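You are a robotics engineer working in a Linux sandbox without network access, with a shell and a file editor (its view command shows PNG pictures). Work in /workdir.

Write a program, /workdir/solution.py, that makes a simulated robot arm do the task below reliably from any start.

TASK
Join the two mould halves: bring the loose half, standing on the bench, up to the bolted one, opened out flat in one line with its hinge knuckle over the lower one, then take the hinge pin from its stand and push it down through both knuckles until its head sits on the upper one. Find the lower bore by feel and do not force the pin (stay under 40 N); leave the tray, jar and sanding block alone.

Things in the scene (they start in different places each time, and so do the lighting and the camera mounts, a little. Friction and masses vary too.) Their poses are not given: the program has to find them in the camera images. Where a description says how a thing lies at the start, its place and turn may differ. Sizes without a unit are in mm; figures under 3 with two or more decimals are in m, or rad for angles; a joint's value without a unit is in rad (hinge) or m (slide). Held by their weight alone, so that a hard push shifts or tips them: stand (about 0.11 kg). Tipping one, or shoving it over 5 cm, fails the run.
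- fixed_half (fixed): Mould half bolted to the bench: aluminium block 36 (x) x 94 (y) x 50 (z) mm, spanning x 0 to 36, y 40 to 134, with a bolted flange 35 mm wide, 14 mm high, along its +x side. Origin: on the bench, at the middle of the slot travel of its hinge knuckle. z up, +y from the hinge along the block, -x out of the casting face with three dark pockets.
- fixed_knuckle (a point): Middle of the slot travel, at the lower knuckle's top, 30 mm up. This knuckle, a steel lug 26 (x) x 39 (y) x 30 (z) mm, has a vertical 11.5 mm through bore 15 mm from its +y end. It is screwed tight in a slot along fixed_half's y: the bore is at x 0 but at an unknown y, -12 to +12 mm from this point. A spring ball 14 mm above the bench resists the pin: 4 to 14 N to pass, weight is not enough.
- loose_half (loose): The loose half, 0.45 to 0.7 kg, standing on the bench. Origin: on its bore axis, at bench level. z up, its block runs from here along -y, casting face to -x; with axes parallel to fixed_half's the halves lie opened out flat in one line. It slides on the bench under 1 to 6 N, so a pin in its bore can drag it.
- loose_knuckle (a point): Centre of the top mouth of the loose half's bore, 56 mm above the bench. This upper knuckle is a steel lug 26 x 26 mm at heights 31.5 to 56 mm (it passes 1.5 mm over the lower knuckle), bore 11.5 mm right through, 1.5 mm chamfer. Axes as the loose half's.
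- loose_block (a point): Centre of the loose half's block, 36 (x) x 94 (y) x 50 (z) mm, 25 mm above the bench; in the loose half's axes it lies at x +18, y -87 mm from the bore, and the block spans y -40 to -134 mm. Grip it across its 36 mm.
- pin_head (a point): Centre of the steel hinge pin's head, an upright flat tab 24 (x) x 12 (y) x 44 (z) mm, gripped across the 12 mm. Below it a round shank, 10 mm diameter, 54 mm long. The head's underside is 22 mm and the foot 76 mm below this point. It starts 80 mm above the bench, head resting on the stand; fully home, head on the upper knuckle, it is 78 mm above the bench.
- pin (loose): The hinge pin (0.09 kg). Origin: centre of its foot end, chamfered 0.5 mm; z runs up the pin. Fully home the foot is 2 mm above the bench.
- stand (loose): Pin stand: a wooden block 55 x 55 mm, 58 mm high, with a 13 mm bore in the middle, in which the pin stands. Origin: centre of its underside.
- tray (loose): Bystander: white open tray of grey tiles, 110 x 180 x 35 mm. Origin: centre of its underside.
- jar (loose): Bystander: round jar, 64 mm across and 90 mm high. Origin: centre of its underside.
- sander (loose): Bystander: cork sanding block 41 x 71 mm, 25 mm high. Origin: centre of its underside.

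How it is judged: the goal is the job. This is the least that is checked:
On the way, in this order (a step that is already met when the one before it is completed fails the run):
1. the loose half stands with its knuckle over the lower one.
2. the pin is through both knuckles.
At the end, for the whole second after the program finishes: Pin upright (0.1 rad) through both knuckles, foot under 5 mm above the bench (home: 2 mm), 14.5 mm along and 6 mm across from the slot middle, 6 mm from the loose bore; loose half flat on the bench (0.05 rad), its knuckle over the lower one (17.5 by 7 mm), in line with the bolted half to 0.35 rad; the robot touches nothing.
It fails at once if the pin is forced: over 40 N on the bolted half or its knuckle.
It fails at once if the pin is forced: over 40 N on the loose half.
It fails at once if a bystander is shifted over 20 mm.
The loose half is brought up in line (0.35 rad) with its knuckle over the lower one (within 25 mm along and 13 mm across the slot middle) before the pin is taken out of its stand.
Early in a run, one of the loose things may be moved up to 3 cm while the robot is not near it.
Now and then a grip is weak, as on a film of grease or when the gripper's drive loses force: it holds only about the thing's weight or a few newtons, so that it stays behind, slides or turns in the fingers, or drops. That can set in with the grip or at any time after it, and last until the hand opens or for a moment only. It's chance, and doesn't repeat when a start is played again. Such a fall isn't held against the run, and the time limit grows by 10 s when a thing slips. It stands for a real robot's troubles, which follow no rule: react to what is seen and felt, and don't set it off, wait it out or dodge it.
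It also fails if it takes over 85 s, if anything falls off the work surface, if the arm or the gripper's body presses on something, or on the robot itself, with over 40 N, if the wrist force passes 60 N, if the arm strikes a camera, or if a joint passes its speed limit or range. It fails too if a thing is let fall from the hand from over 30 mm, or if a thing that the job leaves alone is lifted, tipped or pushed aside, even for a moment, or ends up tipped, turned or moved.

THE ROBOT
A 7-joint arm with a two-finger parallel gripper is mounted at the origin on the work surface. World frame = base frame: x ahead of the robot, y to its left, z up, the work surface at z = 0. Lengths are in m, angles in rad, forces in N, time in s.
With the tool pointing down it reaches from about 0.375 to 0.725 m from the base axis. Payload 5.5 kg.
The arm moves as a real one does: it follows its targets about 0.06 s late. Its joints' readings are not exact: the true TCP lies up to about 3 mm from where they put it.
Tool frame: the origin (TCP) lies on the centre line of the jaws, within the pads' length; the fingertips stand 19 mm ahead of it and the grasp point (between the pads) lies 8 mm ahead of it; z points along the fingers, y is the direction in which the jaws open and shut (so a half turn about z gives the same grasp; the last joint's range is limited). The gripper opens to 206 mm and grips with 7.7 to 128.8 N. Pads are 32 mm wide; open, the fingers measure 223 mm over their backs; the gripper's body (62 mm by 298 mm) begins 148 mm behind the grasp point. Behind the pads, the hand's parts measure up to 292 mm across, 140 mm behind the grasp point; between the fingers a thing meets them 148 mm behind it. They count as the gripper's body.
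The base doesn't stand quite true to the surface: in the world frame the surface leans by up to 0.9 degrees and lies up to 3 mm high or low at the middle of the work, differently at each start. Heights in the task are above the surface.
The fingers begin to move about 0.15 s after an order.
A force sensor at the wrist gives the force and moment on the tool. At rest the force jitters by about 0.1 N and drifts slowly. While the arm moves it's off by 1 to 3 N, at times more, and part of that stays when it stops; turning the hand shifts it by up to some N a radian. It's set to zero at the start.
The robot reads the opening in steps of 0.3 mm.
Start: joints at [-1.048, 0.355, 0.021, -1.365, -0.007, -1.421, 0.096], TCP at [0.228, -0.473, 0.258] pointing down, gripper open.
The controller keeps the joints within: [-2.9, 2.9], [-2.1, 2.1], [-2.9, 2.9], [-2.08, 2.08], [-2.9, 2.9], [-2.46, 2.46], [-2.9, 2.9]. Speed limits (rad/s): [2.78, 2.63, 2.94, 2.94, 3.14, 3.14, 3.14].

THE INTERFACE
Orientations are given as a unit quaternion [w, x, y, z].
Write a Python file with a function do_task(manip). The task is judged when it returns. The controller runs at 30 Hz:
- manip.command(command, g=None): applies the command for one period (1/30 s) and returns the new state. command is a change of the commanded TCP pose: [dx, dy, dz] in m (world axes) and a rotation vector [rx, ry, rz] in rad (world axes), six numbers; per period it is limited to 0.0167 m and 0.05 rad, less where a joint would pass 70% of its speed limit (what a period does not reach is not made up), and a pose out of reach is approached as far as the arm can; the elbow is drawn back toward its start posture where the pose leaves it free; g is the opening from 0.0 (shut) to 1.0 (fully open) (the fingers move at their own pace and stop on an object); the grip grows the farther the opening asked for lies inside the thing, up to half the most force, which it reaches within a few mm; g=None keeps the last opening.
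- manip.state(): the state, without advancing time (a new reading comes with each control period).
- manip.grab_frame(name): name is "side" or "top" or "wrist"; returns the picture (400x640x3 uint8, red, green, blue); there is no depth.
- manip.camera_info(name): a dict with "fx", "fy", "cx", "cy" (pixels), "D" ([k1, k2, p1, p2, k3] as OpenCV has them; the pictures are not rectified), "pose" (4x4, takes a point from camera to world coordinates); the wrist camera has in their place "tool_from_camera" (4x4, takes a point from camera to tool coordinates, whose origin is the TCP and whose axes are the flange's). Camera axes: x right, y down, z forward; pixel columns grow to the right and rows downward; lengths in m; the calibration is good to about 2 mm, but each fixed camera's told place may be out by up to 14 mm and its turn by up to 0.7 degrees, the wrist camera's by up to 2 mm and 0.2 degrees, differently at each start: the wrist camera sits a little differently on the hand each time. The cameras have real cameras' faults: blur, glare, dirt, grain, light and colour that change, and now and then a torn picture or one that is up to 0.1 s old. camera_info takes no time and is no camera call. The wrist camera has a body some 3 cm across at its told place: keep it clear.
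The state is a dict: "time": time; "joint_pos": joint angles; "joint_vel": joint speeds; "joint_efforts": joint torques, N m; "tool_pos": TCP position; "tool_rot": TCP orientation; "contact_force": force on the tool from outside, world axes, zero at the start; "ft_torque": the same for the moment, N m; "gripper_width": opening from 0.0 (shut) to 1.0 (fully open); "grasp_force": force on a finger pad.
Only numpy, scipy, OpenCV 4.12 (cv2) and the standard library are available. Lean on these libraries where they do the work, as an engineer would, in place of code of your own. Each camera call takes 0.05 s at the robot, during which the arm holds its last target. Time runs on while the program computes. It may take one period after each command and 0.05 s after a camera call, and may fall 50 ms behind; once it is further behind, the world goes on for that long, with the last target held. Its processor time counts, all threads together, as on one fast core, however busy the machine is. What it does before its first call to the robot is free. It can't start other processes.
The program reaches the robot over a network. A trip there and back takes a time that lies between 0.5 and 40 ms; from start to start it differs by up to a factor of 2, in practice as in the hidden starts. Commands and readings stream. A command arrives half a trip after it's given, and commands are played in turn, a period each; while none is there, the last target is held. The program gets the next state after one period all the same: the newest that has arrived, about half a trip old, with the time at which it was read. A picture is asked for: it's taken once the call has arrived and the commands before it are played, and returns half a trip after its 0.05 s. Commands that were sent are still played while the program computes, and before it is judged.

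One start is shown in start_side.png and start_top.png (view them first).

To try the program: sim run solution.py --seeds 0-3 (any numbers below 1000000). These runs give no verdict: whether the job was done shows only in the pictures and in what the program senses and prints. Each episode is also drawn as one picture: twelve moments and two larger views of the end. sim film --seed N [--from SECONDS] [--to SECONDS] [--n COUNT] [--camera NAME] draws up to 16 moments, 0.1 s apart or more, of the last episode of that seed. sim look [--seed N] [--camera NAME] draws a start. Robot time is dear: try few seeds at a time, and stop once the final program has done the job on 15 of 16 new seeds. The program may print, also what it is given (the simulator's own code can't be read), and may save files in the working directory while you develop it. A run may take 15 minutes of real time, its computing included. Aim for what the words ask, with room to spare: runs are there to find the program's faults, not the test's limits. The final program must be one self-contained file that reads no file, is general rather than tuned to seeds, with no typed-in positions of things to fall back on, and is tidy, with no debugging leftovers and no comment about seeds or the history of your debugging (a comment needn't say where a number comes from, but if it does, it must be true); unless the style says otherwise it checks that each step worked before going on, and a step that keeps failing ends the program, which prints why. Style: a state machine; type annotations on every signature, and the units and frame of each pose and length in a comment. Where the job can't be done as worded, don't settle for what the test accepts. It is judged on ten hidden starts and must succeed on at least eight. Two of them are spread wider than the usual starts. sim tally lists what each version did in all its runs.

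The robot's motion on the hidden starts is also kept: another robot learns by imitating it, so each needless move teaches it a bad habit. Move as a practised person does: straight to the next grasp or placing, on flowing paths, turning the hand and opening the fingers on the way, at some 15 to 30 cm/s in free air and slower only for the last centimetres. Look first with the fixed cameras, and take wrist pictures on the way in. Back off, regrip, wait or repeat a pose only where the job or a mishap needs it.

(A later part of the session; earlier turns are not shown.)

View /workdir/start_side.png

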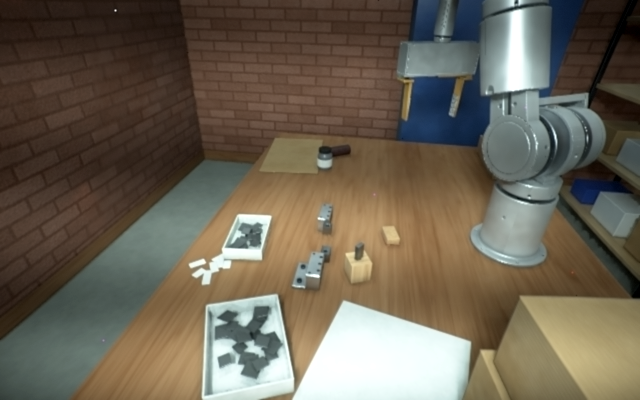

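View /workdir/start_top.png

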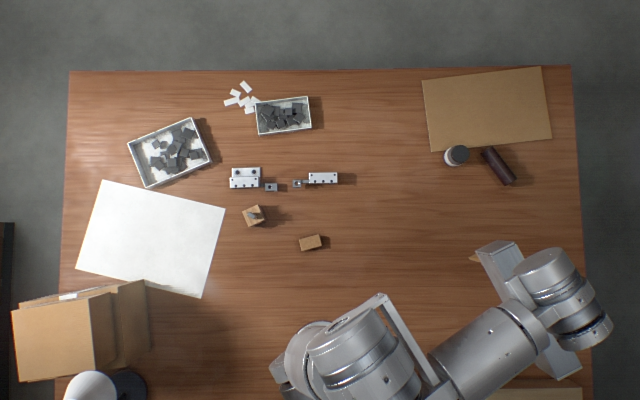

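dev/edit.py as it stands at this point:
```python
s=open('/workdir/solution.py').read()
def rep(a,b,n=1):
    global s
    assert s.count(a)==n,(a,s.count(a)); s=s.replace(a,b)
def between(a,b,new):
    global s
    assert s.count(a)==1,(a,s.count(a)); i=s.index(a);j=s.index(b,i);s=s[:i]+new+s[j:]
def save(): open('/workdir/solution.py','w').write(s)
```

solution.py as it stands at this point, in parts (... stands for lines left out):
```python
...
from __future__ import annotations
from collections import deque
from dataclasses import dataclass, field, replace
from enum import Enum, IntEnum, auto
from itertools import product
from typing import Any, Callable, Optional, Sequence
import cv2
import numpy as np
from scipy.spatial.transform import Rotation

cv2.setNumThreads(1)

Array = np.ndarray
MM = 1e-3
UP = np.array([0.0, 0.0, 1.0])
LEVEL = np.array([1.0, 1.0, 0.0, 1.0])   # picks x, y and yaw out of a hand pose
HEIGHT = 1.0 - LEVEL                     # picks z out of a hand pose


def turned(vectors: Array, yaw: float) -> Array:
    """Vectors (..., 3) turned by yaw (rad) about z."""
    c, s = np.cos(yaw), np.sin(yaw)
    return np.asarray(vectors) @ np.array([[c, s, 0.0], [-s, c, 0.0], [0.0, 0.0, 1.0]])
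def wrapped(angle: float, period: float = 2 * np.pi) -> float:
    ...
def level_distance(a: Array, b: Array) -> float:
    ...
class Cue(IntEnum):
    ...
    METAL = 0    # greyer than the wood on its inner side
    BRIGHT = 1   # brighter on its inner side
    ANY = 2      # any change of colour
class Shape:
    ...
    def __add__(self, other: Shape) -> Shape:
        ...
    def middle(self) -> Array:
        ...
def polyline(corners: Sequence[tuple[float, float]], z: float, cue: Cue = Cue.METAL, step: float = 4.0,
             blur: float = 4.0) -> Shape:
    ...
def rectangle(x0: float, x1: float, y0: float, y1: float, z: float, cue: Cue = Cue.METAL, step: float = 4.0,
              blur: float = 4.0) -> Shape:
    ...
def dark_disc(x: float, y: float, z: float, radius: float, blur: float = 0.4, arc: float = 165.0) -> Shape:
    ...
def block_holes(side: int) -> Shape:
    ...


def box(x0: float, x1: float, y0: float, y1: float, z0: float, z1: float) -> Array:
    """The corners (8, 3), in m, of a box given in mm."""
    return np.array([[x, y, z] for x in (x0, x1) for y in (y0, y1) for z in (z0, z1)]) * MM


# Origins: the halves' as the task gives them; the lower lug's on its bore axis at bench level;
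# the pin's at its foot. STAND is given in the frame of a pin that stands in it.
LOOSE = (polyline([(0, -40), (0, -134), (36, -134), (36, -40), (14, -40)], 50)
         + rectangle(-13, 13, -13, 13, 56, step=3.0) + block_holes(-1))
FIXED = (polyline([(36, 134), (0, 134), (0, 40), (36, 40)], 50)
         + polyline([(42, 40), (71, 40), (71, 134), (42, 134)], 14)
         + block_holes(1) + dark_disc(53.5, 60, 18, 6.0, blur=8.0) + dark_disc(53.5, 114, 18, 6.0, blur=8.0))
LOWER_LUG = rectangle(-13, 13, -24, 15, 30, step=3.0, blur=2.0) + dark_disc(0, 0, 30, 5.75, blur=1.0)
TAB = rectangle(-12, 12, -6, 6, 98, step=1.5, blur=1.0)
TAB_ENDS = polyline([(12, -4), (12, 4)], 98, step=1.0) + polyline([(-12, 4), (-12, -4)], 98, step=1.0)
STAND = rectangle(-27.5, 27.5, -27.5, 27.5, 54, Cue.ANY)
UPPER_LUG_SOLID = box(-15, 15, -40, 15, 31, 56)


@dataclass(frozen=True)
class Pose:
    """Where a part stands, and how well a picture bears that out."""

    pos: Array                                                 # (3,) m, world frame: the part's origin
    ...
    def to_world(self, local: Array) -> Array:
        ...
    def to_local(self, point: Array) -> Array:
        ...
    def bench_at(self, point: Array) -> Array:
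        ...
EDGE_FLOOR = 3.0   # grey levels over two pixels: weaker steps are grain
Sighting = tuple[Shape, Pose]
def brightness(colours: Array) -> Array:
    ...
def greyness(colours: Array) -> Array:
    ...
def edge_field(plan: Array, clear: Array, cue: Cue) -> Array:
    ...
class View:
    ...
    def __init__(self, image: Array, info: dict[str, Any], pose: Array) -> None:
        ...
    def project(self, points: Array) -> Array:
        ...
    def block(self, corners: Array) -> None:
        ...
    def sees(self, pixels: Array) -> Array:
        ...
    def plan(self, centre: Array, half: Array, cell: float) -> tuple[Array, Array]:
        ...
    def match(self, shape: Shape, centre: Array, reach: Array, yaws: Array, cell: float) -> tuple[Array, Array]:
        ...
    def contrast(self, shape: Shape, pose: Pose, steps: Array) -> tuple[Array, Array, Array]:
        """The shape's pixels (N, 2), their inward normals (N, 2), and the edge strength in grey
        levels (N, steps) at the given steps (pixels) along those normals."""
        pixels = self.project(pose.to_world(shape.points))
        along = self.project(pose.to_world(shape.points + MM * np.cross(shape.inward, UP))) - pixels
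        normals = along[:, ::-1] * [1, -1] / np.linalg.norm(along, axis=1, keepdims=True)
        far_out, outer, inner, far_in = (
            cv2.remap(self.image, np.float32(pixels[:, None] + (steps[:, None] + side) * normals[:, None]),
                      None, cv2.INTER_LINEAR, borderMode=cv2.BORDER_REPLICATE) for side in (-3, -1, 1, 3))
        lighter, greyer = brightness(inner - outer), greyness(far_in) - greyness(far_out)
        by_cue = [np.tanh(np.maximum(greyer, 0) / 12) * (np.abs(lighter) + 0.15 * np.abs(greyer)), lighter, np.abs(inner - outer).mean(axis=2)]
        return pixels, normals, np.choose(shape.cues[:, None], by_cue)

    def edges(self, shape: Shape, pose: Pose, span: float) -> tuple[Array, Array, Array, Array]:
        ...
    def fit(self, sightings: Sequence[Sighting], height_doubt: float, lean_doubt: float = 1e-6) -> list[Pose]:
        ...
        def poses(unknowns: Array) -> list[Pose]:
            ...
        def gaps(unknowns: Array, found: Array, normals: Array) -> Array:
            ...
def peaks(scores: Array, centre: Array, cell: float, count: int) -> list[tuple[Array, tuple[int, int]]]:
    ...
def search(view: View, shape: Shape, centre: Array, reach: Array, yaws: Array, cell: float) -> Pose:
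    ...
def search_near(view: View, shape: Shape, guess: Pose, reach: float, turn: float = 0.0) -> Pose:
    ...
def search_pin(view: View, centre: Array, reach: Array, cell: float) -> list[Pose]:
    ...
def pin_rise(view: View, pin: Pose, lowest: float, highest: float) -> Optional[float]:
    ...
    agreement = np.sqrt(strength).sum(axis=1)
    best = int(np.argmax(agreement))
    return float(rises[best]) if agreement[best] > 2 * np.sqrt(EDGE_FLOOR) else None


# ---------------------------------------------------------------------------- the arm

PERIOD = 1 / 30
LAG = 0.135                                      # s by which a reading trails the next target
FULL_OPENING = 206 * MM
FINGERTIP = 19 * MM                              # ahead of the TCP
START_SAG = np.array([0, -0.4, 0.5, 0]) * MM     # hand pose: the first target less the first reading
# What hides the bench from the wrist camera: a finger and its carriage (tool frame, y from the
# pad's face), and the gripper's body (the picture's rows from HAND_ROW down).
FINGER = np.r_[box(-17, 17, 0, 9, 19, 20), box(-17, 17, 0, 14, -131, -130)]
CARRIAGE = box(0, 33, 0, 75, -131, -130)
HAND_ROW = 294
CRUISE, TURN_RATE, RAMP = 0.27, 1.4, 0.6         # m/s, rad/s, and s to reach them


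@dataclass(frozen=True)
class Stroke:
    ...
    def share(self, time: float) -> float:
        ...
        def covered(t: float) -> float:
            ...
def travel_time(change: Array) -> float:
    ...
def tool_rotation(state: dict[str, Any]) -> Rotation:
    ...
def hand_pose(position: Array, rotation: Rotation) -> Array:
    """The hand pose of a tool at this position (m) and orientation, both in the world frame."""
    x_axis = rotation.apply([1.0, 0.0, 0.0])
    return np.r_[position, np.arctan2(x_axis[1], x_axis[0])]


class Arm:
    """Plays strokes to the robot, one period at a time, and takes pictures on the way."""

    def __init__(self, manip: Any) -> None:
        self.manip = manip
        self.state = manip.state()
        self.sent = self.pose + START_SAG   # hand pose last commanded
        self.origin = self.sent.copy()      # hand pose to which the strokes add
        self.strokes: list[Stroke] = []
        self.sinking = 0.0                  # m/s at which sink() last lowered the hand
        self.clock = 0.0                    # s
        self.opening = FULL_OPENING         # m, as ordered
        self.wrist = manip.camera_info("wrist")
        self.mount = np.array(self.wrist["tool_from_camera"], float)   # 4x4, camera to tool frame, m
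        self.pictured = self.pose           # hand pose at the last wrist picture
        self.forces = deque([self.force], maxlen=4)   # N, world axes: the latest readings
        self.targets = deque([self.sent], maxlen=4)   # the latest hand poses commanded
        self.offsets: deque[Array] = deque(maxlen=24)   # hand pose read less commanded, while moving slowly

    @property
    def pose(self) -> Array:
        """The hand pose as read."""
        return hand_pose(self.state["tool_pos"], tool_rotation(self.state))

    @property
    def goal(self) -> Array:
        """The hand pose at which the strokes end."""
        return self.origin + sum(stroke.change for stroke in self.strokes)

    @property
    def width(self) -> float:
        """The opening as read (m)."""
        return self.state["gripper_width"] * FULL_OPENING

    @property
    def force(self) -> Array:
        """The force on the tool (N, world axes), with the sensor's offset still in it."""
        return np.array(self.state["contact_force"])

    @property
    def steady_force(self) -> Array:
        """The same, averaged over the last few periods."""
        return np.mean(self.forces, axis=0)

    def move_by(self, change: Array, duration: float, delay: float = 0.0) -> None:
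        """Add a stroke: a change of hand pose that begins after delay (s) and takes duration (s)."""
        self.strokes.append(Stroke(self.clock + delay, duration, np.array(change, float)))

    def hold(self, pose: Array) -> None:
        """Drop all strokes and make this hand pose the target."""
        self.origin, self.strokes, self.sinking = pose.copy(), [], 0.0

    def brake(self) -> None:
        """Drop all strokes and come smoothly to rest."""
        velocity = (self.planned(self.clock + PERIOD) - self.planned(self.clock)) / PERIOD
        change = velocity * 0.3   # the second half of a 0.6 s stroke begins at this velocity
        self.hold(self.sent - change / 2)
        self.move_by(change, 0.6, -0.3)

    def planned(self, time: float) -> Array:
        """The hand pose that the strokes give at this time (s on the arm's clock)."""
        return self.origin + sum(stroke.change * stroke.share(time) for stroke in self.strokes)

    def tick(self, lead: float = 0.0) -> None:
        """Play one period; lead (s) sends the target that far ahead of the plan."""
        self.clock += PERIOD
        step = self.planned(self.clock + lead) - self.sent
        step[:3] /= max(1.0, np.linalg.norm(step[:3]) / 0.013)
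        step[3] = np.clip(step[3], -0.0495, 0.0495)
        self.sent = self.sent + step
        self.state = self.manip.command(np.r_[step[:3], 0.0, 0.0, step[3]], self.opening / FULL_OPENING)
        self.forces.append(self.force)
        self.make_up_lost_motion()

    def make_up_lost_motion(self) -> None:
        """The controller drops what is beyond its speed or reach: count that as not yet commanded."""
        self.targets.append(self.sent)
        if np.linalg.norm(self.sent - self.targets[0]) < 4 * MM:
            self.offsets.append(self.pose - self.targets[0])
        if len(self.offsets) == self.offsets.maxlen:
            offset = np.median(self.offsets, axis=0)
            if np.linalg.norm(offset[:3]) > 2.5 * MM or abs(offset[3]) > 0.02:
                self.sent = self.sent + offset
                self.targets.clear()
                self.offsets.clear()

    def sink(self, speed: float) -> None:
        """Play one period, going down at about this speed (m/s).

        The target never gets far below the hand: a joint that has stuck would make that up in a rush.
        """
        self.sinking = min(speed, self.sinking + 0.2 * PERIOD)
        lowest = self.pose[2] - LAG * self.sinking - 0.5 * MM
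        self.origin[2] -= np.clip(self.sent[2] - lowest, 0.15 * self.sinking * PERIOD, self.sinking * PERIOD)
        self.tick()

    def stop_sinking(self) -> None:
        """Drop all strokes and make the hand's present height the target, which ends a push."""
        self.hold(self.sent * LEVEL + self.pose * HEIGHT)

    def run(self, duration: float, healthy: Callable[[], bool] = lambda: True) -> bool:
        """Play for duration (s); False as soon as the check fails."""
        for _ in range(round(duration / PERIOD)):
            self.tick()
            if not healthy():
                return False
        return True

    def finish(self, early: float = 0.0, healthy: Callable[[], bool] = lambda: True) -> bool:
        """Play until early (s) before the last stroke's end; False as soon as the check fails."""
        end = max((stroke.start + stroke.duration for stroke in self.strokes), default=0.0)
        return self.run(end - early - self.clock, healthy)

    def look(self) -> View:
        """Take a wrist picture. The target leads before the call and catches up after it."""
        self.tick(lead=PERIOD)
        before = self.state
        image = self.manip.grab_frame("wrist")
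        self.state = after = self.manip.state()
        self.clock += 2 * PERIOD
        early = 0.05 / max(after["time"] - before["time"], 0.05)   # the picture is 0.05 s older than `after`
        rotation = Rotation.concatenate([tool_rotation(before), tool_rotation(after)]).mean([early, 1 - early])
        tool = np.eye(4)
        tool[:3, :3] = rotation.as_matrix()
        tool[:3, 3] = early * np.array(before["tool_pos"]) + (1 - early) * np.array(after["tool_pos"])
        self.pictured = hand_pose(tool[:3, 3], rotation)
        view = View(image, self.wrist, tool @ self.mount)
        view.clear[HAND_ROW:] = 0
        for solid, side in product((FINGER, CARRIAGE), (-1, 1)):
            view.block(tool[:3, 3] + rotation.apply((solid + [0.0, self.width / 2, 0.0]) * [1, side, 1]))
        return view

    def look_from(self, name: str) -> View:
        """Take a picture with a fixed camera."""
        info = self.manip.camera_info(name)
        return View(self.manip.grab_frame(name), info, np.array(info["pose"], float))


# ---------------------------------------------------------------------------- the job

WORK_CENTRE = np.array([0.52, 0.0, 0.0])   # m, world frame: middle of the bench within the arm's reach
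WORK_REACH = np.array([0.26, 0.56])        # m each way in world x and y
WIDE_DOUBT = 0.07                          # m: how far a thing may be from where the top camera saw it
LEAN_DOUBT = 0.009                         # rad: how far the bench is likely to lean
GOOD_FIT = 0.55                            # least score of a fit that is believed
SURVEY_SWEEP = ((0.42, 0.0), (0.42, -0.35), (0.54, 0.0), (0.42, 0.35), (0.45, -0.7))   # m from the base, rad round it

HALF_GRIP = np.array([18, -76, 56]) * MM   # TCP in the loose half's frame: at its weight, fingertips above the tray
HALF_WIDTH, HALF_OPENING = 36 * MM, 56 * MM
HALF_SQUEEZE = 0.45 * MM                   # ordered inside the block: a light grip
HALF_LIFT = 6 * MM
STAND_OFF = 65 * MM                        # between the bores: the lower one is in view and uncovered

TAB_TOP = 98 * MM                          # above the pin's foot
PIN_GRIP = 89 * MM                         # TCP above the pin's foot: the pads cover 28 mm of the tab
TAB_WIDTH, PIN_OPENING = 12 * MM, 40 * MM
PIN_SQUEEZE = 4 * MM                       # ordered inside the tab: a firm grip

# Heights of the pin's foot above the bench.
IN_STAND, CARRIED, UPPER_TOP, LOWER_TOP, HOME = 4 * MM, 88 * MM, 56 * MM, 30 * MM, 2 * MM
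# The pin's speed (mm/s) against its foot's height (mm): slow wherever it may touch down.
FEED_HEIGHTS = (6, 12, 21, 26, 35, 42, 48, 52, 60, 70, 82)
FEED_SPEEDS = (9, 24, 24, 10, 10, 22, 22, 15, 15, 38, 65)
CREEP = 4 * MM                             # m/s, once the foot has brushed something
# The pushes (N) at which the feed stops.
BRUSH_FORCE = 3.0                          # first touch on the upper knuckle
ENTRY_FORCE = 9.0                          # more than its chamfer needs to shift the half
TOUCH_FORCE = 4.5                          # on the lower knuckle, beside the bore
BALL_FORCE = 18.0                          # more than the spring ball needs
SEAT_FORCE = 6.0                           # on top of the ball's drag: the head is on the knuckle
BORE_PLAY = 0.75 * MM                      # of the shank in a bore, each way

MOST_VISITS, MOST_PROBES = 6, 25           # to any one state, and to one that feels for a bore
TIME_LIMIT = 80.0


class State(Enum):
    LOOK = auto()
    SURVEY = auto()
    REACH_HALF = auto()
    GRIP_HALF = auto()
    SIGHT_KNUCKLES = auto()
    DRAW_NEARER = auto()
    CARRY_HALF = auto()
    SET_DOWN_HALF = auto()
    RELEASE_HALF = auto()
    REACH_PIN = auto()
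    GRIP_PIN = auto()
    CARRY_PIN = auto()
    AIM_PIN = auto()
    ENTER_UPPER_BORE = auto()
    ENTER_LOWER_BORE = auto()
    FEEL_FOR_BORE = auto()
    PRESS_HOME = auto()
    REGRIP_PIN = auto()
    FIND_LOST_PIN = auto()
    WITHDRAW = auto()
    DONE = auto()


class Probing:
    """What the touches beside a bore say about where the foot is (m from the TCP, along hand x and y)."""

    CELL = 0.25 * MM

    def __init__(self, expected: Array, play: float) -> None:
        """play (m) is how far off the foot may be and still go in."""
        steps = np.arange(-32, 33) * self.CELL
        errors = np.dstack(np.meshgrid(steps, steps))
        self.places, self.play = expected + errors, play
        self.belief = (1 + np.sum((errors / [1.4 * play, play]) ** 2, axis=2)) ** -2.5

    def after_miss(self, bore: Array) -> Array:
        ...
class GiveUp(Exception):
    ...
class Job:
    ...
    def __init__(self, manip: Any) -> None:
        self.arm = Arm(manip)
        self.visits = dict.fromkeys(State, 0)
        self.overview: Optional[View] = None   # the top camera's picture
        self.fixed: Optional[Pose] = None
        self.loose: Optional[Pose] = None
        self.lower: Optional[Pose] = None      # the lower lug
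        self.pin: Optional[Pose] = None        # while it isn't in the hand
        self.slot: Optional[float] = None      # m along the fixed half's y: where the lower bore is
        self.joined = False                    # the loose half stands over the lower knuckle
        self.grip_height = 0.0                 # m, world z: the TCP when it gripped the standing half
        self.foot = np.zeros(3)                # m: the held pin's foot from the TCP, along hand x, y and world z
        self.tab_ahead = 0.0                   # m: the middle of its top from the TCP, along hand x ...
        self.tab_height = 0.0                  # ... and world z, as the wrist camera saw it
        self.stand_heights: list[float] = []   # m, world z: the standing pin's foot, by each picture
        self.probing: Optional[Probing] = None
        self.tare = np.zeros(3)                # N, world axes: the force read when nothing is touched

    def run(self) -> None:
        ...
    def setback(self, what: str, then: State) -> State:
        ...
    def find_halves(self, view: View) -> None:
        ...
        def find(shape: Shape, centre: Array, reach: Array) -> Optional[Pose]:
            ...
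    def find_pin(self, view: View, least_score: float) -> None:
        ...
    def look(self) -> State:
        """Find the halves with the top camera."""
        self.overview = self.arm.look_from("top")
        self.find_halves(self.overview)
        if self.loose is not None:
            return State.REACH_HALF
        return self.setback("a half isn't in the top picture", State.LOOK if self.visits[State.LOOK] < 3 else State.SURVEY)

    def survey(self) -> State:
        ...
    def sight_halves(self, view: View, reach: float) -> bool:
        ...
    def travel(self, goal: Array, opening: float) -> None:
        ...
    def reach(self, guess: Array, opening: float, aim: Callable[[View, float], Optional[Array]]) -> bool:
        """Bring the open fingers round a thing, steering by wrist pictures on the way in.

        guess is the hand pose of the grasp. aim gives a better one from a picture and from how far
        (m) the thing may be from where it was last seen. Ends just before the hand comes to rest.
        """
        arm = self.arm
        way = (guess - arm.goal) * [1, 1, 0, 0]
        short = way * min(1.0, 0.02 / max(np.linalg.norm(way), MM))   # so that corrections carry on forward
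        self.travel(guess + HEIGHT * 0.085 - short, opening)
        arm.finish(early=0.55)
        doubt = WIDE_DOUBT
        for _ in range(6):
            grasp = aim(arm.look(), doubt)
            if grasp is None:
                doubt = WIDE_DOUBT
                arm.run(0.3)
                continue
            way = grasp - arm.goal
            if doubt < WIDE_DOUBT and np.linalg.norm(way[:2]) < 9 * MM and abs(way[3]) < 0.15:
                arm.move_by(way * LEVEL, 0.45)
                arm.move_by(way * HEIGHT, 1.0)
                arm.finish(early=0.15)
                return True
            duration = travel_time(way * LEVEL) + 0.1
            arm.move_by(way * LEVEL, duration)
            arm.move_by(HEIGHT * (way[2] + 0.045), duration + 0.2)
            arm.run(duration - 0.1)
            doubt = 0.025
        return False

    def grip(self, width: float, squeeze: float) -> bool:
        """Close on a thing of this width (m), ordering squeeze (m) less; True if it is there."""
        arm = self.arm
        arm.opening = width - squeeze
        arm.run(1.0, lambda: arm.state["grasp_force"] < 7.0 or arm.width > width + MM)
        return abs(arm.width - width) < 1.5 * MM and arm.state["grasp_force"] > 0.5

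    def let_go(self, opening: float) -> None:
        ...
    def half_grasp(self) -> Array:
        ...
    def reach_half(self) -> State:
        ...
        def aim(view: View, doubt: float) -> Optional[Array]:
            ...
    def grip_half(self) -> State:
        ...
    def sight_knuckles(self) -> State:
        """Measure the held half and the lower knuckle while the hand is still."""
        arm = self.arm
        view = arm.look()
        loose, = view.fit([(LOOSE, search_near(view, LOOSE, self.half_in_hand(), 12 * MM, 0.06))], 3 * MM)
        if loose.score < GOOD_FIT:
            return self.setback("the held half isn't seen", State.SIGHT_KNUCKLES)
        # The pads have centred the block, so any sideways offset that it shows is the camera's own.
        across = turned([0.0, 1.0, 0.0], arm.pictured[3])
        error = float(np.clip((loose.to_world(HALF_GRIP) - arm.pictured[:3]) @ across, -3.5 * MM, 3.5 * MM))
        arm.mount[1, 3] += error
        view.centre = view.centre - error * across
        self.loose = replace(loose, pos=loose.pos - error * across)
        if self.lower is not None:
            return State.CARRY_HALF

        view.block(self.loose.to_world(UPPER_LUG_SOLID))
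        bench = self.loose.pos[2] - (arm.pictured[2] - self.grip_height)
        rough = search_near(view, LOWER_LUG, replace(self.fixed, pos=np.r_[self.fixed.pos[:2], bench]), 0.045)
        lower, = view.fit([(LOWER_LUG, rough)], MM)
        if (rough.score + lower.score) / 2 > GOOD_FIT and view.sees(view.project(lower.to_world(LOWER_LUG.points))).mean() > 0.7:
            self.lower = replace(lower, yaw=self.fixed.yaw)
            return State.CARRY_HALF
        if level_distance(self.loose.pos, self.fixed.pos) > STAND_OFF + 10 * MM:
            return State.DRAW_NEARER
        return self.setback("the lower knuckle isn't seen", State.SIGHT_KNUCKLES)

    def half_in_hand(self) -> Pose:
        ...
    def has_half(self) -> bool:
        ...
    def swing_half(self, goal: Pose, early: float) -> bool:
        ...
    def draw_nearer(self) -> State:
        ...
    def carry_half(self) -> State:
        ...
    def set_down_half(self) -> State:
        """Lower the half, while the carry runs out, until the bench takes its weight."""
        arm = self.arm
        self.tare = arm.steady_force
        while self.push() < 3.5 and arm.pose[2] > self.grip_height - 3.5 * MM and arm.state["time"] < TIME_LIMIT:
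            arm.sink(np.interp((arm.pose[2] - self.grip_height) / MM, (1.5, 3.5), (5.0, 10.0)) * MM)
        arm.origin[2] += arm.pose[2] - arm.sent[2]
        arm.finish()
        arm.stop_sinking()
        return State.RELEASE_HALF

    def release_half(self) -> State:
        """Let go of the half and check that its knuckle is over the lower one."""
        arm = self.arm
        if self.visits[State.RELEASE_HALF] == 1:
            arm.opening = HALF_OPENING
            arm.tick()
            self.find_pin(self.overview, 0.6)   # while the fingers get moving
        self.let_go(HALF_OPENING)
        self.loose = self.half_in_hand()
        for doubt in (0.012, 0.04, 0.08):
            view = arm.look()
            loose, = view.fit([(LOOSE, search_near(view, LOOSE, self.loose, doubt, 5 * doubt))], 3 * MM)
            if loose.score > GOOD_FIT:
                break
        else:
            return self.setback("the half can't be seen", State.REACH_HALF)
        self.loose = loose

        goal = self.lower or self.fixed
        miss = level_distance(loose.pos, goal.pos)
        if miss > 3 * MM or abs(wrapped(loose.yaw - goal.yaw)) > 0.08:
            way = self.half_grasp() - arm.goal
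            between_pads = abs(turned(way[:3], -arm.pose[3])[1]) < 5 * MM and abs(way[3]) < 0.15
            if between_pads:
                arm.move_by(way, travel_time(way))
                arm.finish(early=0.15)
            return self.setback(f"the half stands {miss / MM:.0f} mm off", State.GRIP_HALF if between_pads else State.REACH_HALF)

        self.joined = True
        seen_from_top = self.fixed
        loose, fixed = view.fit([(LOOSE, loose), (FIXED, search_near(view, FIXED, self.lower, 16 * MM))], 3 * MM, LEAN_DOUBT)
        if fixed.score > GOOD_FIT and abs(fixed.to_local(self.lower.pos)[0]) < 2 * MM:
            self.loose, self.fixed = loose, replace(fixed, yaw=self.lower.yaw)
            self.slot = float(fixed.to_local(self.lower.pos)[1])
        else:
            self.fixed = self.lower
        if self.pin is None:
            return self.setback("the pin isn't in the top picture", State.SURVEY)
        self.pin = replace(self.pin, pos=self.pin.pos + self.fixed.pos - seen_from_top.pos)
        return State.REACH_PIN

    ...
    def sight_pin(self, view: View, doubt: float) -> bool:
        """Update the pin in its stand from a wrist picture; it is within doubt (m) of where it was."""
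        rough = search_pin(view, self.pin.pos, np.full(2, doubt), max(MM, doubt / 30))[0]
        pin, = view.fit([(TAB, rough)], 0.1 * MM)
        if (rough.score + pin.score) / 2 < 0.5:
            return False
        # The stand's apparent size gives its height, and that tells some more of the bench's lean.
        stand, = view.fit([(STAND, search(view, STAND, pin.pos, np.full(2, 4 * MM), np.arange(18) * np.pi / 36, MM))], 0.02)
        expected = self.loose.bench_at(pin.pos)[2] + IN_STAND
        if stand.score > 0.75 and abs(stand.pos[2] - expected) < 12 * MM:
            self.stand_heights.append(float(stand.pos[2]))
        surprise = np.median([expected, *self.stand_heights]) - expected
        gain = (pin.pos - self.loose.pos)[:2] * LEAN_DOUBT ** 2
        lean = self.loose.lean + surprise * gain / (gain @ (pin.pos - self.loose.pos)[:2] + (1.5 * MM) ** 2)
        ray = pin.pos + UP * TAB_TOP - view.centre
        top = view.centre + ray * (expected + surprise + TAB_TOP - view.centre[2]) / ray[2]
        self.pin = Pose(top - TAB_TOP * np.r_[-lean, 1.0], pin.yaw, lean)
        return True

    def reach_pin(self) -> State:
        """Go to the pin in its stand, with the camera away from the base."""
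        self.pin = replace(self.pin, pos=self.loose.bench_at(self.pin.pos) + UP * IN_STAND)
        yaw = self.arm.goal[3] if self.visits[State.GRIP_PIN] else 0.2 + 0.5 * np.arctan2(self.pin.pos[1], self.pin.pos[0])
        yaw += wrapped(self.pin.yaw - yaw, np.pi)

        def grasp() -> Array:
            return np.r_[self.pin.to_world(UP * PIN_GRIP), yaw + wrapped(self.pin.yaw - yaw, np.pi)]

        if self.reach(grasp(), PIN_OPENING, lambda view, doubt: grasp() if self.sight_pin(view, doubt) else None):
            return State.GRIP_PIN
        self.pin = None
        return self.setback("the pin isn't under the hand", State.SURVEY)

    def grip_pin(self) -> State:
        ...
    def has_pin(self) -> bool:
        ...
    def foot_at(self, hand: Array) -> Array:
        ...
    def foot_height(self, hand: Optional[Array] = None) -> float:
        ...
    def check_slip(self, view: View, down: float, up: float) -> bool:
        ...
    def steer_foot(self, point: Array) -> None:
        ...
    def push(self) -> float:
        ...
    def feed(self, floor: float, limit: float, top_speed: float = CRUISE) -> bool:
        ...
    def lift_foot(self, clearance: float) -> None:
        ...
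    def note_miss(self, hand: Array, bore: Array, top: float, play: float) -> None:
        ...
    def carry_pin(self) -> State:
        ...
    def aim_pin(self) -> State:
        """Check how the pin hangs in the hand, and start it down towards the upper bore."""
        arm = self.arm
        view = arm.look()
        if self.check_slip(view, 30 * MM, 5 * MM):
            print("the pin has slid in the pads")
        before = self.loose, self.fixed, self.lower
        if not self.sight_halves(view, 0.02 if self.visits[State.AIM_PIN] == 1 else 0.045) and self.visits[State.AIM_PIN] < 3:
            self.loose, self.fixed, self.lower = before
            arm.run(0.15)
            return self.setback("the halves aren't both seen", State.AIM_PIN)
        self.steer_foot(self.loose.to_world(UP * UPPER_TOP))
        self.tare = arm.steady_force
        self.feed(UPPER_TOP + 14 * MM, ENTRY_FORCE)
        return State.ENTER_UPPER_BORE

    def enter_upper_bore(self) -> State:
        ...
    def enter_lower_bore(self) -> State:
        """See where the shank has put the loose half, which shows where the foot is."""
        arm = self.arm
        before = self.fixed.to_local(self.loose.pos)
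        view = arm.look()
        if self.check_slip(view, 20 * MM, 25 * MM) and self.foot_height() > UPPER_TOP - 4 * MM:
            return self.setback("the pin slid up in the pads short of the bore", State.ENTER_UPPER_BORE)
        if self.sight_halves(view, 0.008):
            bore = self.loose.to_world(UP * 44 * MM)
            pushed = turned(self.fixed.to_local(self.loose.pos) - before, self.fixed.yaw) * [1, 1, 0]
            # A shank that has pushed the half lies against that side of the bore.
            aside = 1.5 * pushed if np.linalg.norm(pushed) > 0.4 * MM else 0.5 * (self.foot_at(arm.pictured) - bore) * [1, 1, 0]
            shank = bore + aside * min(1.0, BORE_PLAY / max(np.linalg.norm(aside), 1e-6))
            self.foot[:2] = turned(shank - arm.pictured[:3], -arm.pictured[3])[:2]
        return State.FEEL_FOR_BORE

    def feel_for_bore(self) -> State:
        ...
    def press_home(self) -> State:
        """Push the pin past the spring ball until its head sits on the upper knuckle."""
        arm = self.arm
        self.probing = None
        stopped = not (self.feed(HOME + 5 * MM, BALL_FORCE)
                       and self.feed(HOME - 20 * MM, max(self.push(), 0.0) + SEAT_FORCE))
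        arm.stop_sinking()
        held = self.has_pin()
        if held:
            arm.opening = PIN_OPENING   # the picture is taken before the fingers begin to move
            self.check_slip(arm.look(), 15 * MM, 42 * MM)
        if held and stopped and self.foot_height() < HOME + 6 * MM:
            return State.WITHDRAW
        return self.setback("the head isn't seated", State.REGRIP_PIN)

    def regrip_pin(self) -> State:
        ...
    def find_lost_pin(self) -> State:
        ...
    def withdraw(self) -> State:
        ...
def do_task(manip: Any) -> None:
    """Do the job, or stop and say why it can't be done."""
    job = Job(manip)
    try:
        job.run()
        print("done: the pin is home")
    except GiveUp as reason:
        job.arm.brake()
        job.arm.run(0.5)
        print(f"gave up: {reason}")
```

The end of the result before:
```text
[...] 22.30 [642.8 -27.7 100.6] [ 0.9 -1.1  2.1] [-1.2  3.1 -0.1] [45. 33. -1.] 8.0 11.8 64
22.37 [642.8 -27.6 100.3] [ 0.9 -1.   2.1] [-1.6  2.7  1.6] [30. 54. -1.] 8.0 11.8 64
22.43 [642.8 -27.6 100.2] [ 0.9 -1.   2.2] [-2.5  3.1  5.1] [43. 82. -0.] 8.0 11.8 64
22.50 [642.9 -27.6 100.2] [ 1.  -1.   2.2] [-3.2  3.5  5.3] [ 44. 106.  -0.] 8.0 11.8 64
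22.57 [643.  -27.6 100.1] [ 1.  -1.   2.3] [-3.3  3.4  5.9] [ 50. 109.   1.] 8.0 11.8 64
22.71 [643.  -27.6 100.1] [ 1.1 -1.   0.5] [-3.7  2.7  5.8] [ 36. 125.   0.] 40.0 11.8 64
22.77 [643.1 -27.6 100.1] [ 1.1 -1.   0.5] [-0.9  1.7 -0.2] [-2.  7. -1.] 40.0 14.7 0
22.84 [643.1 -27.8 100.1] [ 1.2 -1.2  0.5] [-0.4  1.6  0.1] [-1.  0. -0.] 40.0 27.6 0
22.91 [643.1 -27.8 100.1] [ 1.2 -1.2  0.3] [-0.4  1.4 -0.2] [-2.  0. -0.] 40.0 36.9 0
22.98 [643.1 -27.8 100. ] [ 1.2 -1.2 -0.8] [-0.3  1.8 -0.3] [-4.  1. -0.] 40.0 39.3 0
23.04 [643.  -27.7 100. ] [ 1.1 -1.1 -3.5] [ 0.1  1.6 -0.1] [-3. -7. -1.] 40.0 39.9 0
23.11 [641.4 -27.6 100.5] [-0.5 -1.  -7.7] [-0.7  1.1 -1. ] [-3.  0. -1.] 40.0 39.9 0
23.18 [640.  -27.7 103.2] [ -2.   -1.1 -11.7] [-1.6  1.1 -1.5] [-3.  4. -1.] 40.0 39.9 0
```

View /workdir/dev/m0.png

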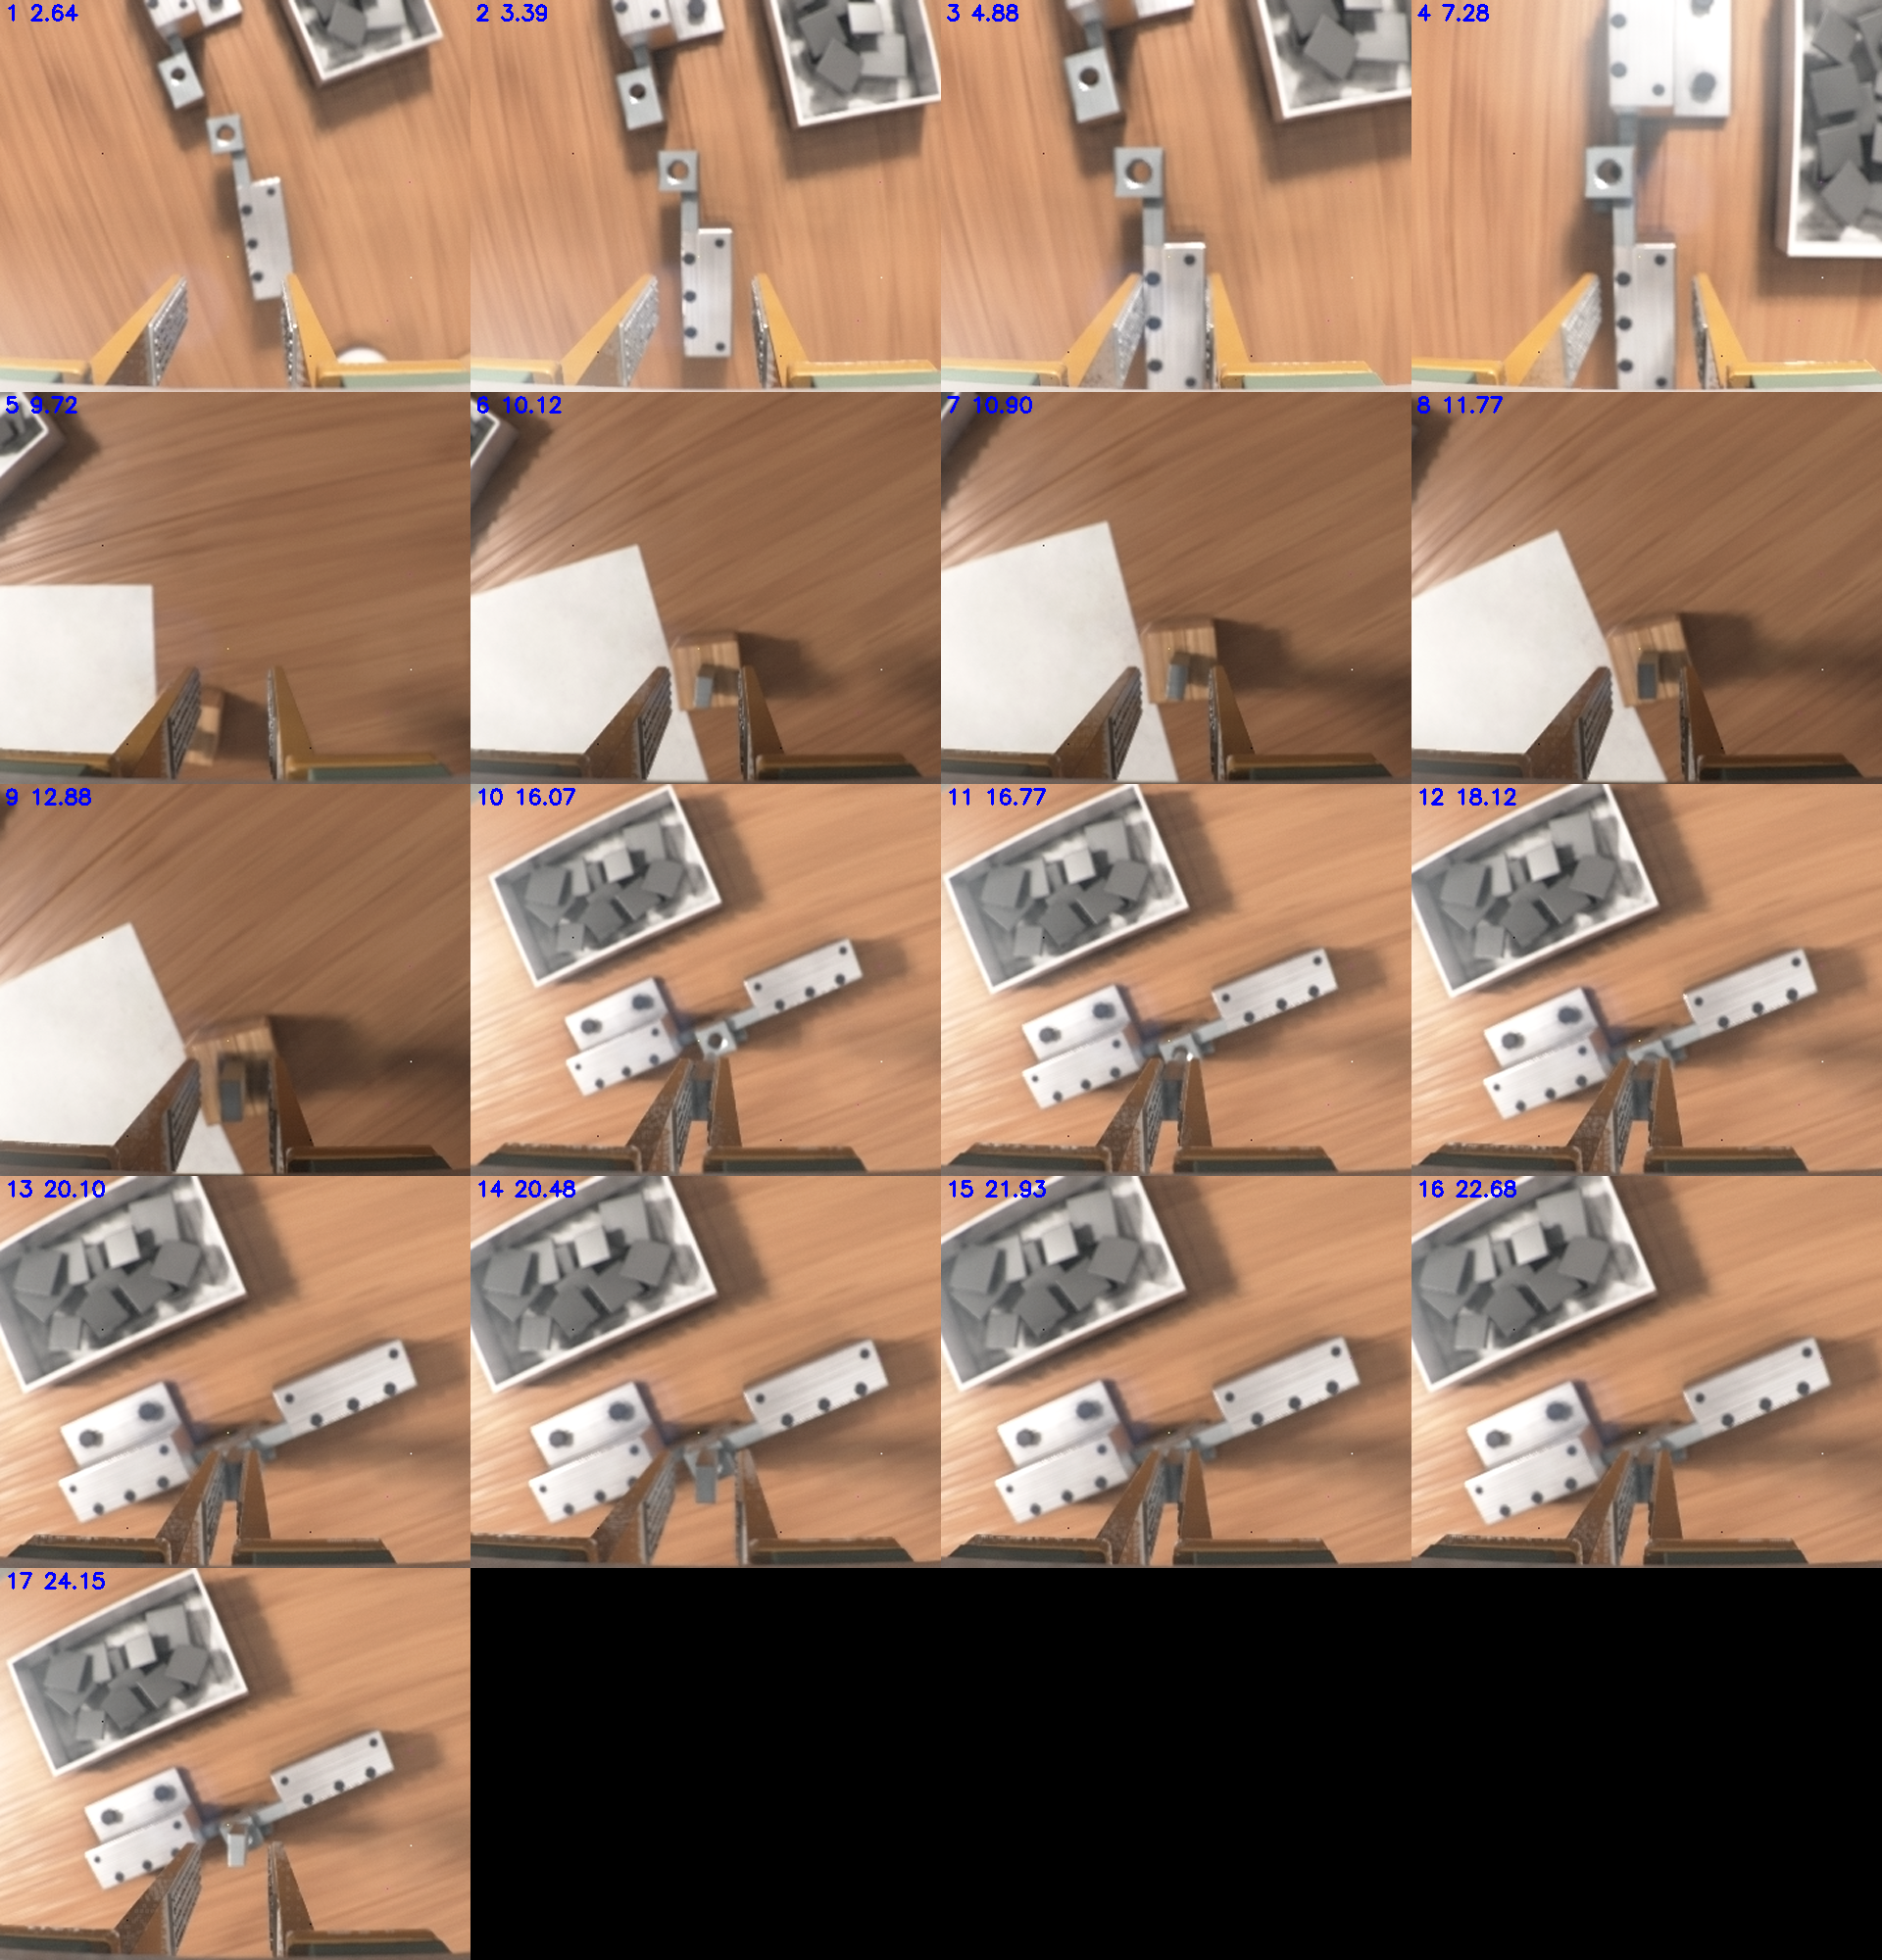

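```bash
cd /workdir/dev && python3 - <<'E'
from edit import *
rep('''        arm.opening = width - squeeze
        arm.run(1.0, lambda''','''        arm.opening = width - squeeze
        arm.move_by(HEIGHT * MM, 0.3)   # a hand that is still settling would press the thing on the bench
        arm.run(1.0, lambda''')
rep("abs(way[3]) < 0.15:\n                arm.move_by(way * LEVEL, 0.45)","abs(way[3]) < 0.25:\n                arm.move_by(way * LEVEL, 0.45)")

# tidying
rep('''MM = 1e-3
UP = np.array([0.0, 0.0, 1.0])
''','''MM = 1e-3                                # m
UP = np.array([0.0, 0.0, 1.0])           # z, in the world frame and in every part's
''')
rep('''UPPER_LUG_SOLID = box(-15, 15, -40, 15, 31, 56)
''','''UPPER_LUG_SOLID = box(-15, 15, -40, 15, 31, 56)   # loose half's frame: what may hide the lower lug
''')
rep('''# Origins: the halves' as the task gives them; the lower lug's on its bore axis at bench level;
# the pin's at its foot. STAND is given in the frame of a pin that stands in it.
''','''# In mm, each in its part's frame. Origins: the halves' as the task gives them; the lower lug's on its
# bore axis at bench level; the pin's at its foot. STAND is given in the frame of a pin that stands in it.
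''')
rep('''        by_cue = [np.tanh(np.maximum(greyer, 0) / 12) * (np.abs(lighter) + 0.15 * np.abs(greyer)), lighter, np.abs(inner - outer).mean(axis=2)]
''','''        metal = np.tanh(np.maximum(greyer, 0) / 12) * (np.abs(lighter) + 0.15 * np.abs(greyer))
        by_cue = [metal, lighter, np.abs(inner - outer).mean(axis=2)]
''')
rep('''PERIOD = 1 / 30
''','''PERIOD = 1 / 30                                  # s
''')
rep('''FULL_OPENING = 206 * MM
FINGERTIP = 19 * MM                              # ahead of the TCP
START_SAG = np.array([0, -0.4, 0.5, 0]) * MM     # hand pose: the first target less the first reading
# What hides the bench from the wrist camera: a finger and its carriage (tool frame, y from the
# pad's face), and the gripper's body (the picture's rows from HAND_ROW down).
''','''FULL_OPENING = 206 * MM                          # m between the pads
FINGERTIP = 19 * MM                              # m ahead of the TCP, along tool z
START_SAG = np.array([0, -0.4, 0.5, 0]) * MM     # hand pose: the first target less the first reading
# What hides the bench from the wrist camera: a finger and its carriage (mm, tool frame, y from the
# pad's face), and the gripper's body (the picture's rows from HAND_ROW down).
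''')
between('''HALF_GRIP = np.array''','''# The pin's speed''','''HALF_GRIP = np.array([18, -76, 56]) * MM   # m, loose half's frame: the TCP over its weight, higher than the tray
HALF_WIDTH = 36 * MM                       # m across the block
HALF_OPENING = 56 * MM                     # m between the pads on the way to it
HALF_SQUEEZE = 0.45 * MM                   # m ordered inside the block: a light grip
HALF_LIFT = 6 * MM                         # m above the bench while it is carried
STAND_OFF = 65 * MM                        # m between the bores: the lower one is in view and uncovered

TAB_TOP = 98 * MM                          # m above the pin's foot
PIN_GRIP = 89 * MM                         # m from the pin's foot up to the TCP: the pads cover 28 mm of the tab
TAB_WIDTH = 12 * MM                        # m across the tab
PIN_OPENING = 40 * MM                      # m between the pads on the way to it
PIN_SQUEEZE = 4 * MM                       # m ordered inside the tab: a firm grip

# Heights (m) of the pin's foot above the bench.
IN_STAND, CARRIED, UPPER_TOP, LOWER_TOP, HOME = 4 * MM, 88 * MM, 56 * MM, 30 * MM, 2 * MM
''')
rep('''# The pin's speed (mm/s) against its foot's height (mm): slow''','''# The pin's speed (mm/s) against its foot's height above the bench (mm): slow''')
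rep('''BORE_PLAY = 0.75 * MM                      # of the shank in a bore, each way
''','''BORE_PLAY = 0.75 * MM                      # m that the shank can move in a bore, each way
''')
rep('''TIME_LIMIT = 80.0
''','''TIME_LIMIT = 80.0                          # s
''')
rep('''class State(Enum):
    LOOK''','''class State(Enum):
    """The steps of the job, and those that put a failed step right."""

    LOOK''')
rep('''    CELL = 0.25 * MM

    def __init__(self, expected: Array, play: float) -> None:
        """play (m) is how far off the foot may be and still go in."""''','''    CELL = 0.25 * MM   # m between the places considered

    def __init__(self, expected: Array, play: float) -> None:
        """expected (2,) is the first guess; play (m) is how far off the foot may be and still go in."""''')
rep('''        self.fixed: Optional[Pose] = None
        self.loose: Optional[Pose] = None
        self.lower: Optional[Pose] = None      # the lower lug
        self.pin: Optional[Pose] = None        # while it isn't in the hand
''','''        self.fixed: Optional[Pose] = None      # m, world frame: the bolted half
        self.loose: Optional[Pose] = None      # m, world frame: the loose half
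        self.lower: Optional[Pose] = None      # m, world frame: the lower lug
        self.pin: Optional[Pose] = None        # m, world frame: the pin while it is in its stand
''')
rep('''        return self.setback("a half isn't in the top picture", State.LOOK if self.visits[State.LOOK] < 3 else State.SURVEY)
''','''        again = State.LOOK if self.visits[State.LOOK] < 3 else State.SURVEY
        return self.setback("a half isn't in the top picture", again)
''')
rep('''        if (rough.score + lower.score) / 2 > GOOD_FIT and view.sees(view.project(lower.to_world(LOWER_LUG.points))).mean() > 0.7:
''','''        in_view = view.sees(view.project(lower.to_world(LOWER_LUG.points))).mean() > 0.7
        if in_view and (rough.score + lower.score) / 2 > GOOD_FIT:
''')
rep('''            return self.setback(f"the half stands {miss / MM:.0f} mm off", State.GRIP_HALF if between_pads else State.REACH_HALF)
''','''            again = State.GRIP_HALF if between_pads else State.REACH_HALF
            return self.setback(f"the half stands {miss / MM:.0f} mm off", again)
''')
rep('''        loose, fixed = view.fit([(LOOSE, loose), (FIXED, search_near(view, FIXED, self.lower, 16 * MM))], 3 * MM, LEAN_DOUBT)
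''','''        rough = search_near(view, FIXED, self.lower, 16 * MM)
        loose, fixed = view.fit([(LOOSE, loose), (FIXED, rough)], 3 * MM, LEAN_DOUBT)
''')
rep('''        stand, = view.fit([(STAND, search(view, STAND, pin.pos, np.full(2, 4 * MM), np.arange(18) * np.pi / 36, MM))], 0.02)
''','''        rough = search(view, STAND, pin.pos, np.full(2, 4 * MM), np.arange(18) * np.pi / 36, MM)
        stand, = view.fit([(STAND, rough)], 0.02)
''')
rep('''        yaw = self.arm.goal[3] if self.visits[State.GRIP_PIN] else 0.2 + 0.5 * np.arctan2(self.pin.pos[1], self.pin.pos[0])
''','''        outward = 0.2 + 0.5 * np.arctan2(self.pin.pos[1], self.pin.pos[0])
        yaw = self.arm.goal[3] if self.visits[State.GRIP_PIN] else outward
''')
rep('''        if not self.sight_halves(view, 0.02 if self.visits[State.AIM_PIN] == 1 else 0.045) and self.visits[State.AIM_PIN] < 3:
''','''        tries = self.visits[State.AIM_PIN]
        if not self.sight_halves(view, 0.02 if tries == 1 else 0.045) and tries < 3:
''')
rep('''            aside = 1.5 * pushed if np.linalg.norm(pushed) > 0.4 * MM else 0.5 * (self.foot_at(arm.pictured) - bore) * [1, 1, 0]
''','''            believed = (self.foot_at(arm.pictured) - bore) * [1, 1, 0]
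            aside = 1.5 * pushed if np.linalg.norm(pushed) > 0.4 * MM else 0.5 * believed
''')
import edit; edit.save()
E
cd ..; awk 'length>120{print FILENAME":"FNR": "length}' solution.py; python3 -m pyflakes solution.py 2>&1 | head; python3 - <<'E'
import ast,re
s=open('/workdir/solution.py').read();t=ast.parse(s)
for n in ast.walk(t):
    if isinstance(n,ast.FunctionDef):
        if n.returns is None or any(a.annotation is None and a.arg!='self' for a in n.args.args): print('ann',n.name)
        if not ast.get_docstring(n): print('nodoc',n.name,n.lineno)
for w in set(re.findall(r'[A-Za-z_]\w+',s)):
    if len(re.findall(r'\b'+w+r'\b',s))==1 and re.search(r'(def |^|, |self\.)'+w+r'\b ?(\(|=|,|:)',s,re.M) and (w.isupper() or 'def '+w in s or 'self.'+w in s): print('once',w)
E
```

```text
nodoc __add__ 64
nodoc __init__ 417
nodoc __init__ 644
nodoc poses 292
nodoc gaps 298
nodoc covered 390
nodoc find 683
nodoc aim 824
nodoc grasp 1002
once do_task
once enter_lower_bore
once grip_pin
once find_lost_pin
once aim_pin
once regrip_pin
once grip_half
once press_home
once carry_half
once withdraw
once survey
once carry_pin
once sight_knuckles
once draw_nearer
once enter_upper_bore
once set_down_half
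once release_half
once __add__
once feel_for_bore
once reach_pin
once reach_half
```

```bash
cd /workdir/dev && python3 - <<'E'
from edit import *
rep('''    def stop_sinking(self) -> None:
        """Drop all strokes and make the hand's present height the target, which ends a push."""
''','''    def ease_off(self) -> None:
        """Make the hand's present height the target, which ends a push; the strokes go on."""
        self.origin[2] += self.pose[2] - self.sent[2]

    def stop_sinking(self) -> None:
        """The same, but drop the strokes too."""
''')
rep('''        arm.origin[2] += arm.pose[2] - arm.sent[2]
''','''        arm.ease_off()
''')
rep('''            return State.WITHDRAW
''','''            print(f"the head is seated, with the foot about {self.foot_height() / MM:.0f} mm above the bench")
            return State.WITHDRAW
''')
rep('''        print("done: the pin is home")''','''        print("done")''')
import edit; edit.save()
E
cd ..; sim run solution.py --seeds 100-103
```

```text
seed 100: ran (22.95 s, 0.32 s of it while the program computed)
  peaks (forces smoothed over 0.04 s; joint_speed as a share of its limit): {'wrist_N': 7.85, 'joint_speed': 0.34}
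  printed:
    the head is seated, with the foot about -0 mm above the bench
    done
seed 101: ran (24.03 s, 0.37 s of it while the program computed)
  peaks (forces smoothed over 0.04 s; joint_speed as a share of its limit): {'wrist_N': 24.88, 'joint_speed': 0.59}
  printed:
    18.1 s: the pin met the lower knuckle; next FEEL_FOR_BORE
    the head is seated, with the foot about 2 mm above the bench
    done
seed 102: ran (21.35 s, 0.33 s of it while the program computed)
  peaks (forces smoothed over 0.04 s; joint_speed as a share of its limit): {'wrist_N': 29.22, 'joint_speed': 0.54}
  printed:
    the head is seated, with the foot about 1 mm above the bench
    done
seed 103: ran (21.73 s, 0.41 s of it while the program computed)
  peaks (forces smoothed over 0.04 s; joint_speed as a share of its limit): {'wrist_N': 11.5, 'joint_speed': 0.6}
  printed:
    the head is seated, with the foot about 0 mm above the bench
    done
seed 100 drawn, picture: /workdir/pics/film_20_100.png
seed 101 drawn, picture: /workdir/pics/film_20_101.png
seed 102 drawn, picture: /workdir/pics/film_20_102.png
seed 103 drawn, picture: /workdir/pics/film_20_103.png
4 run
```

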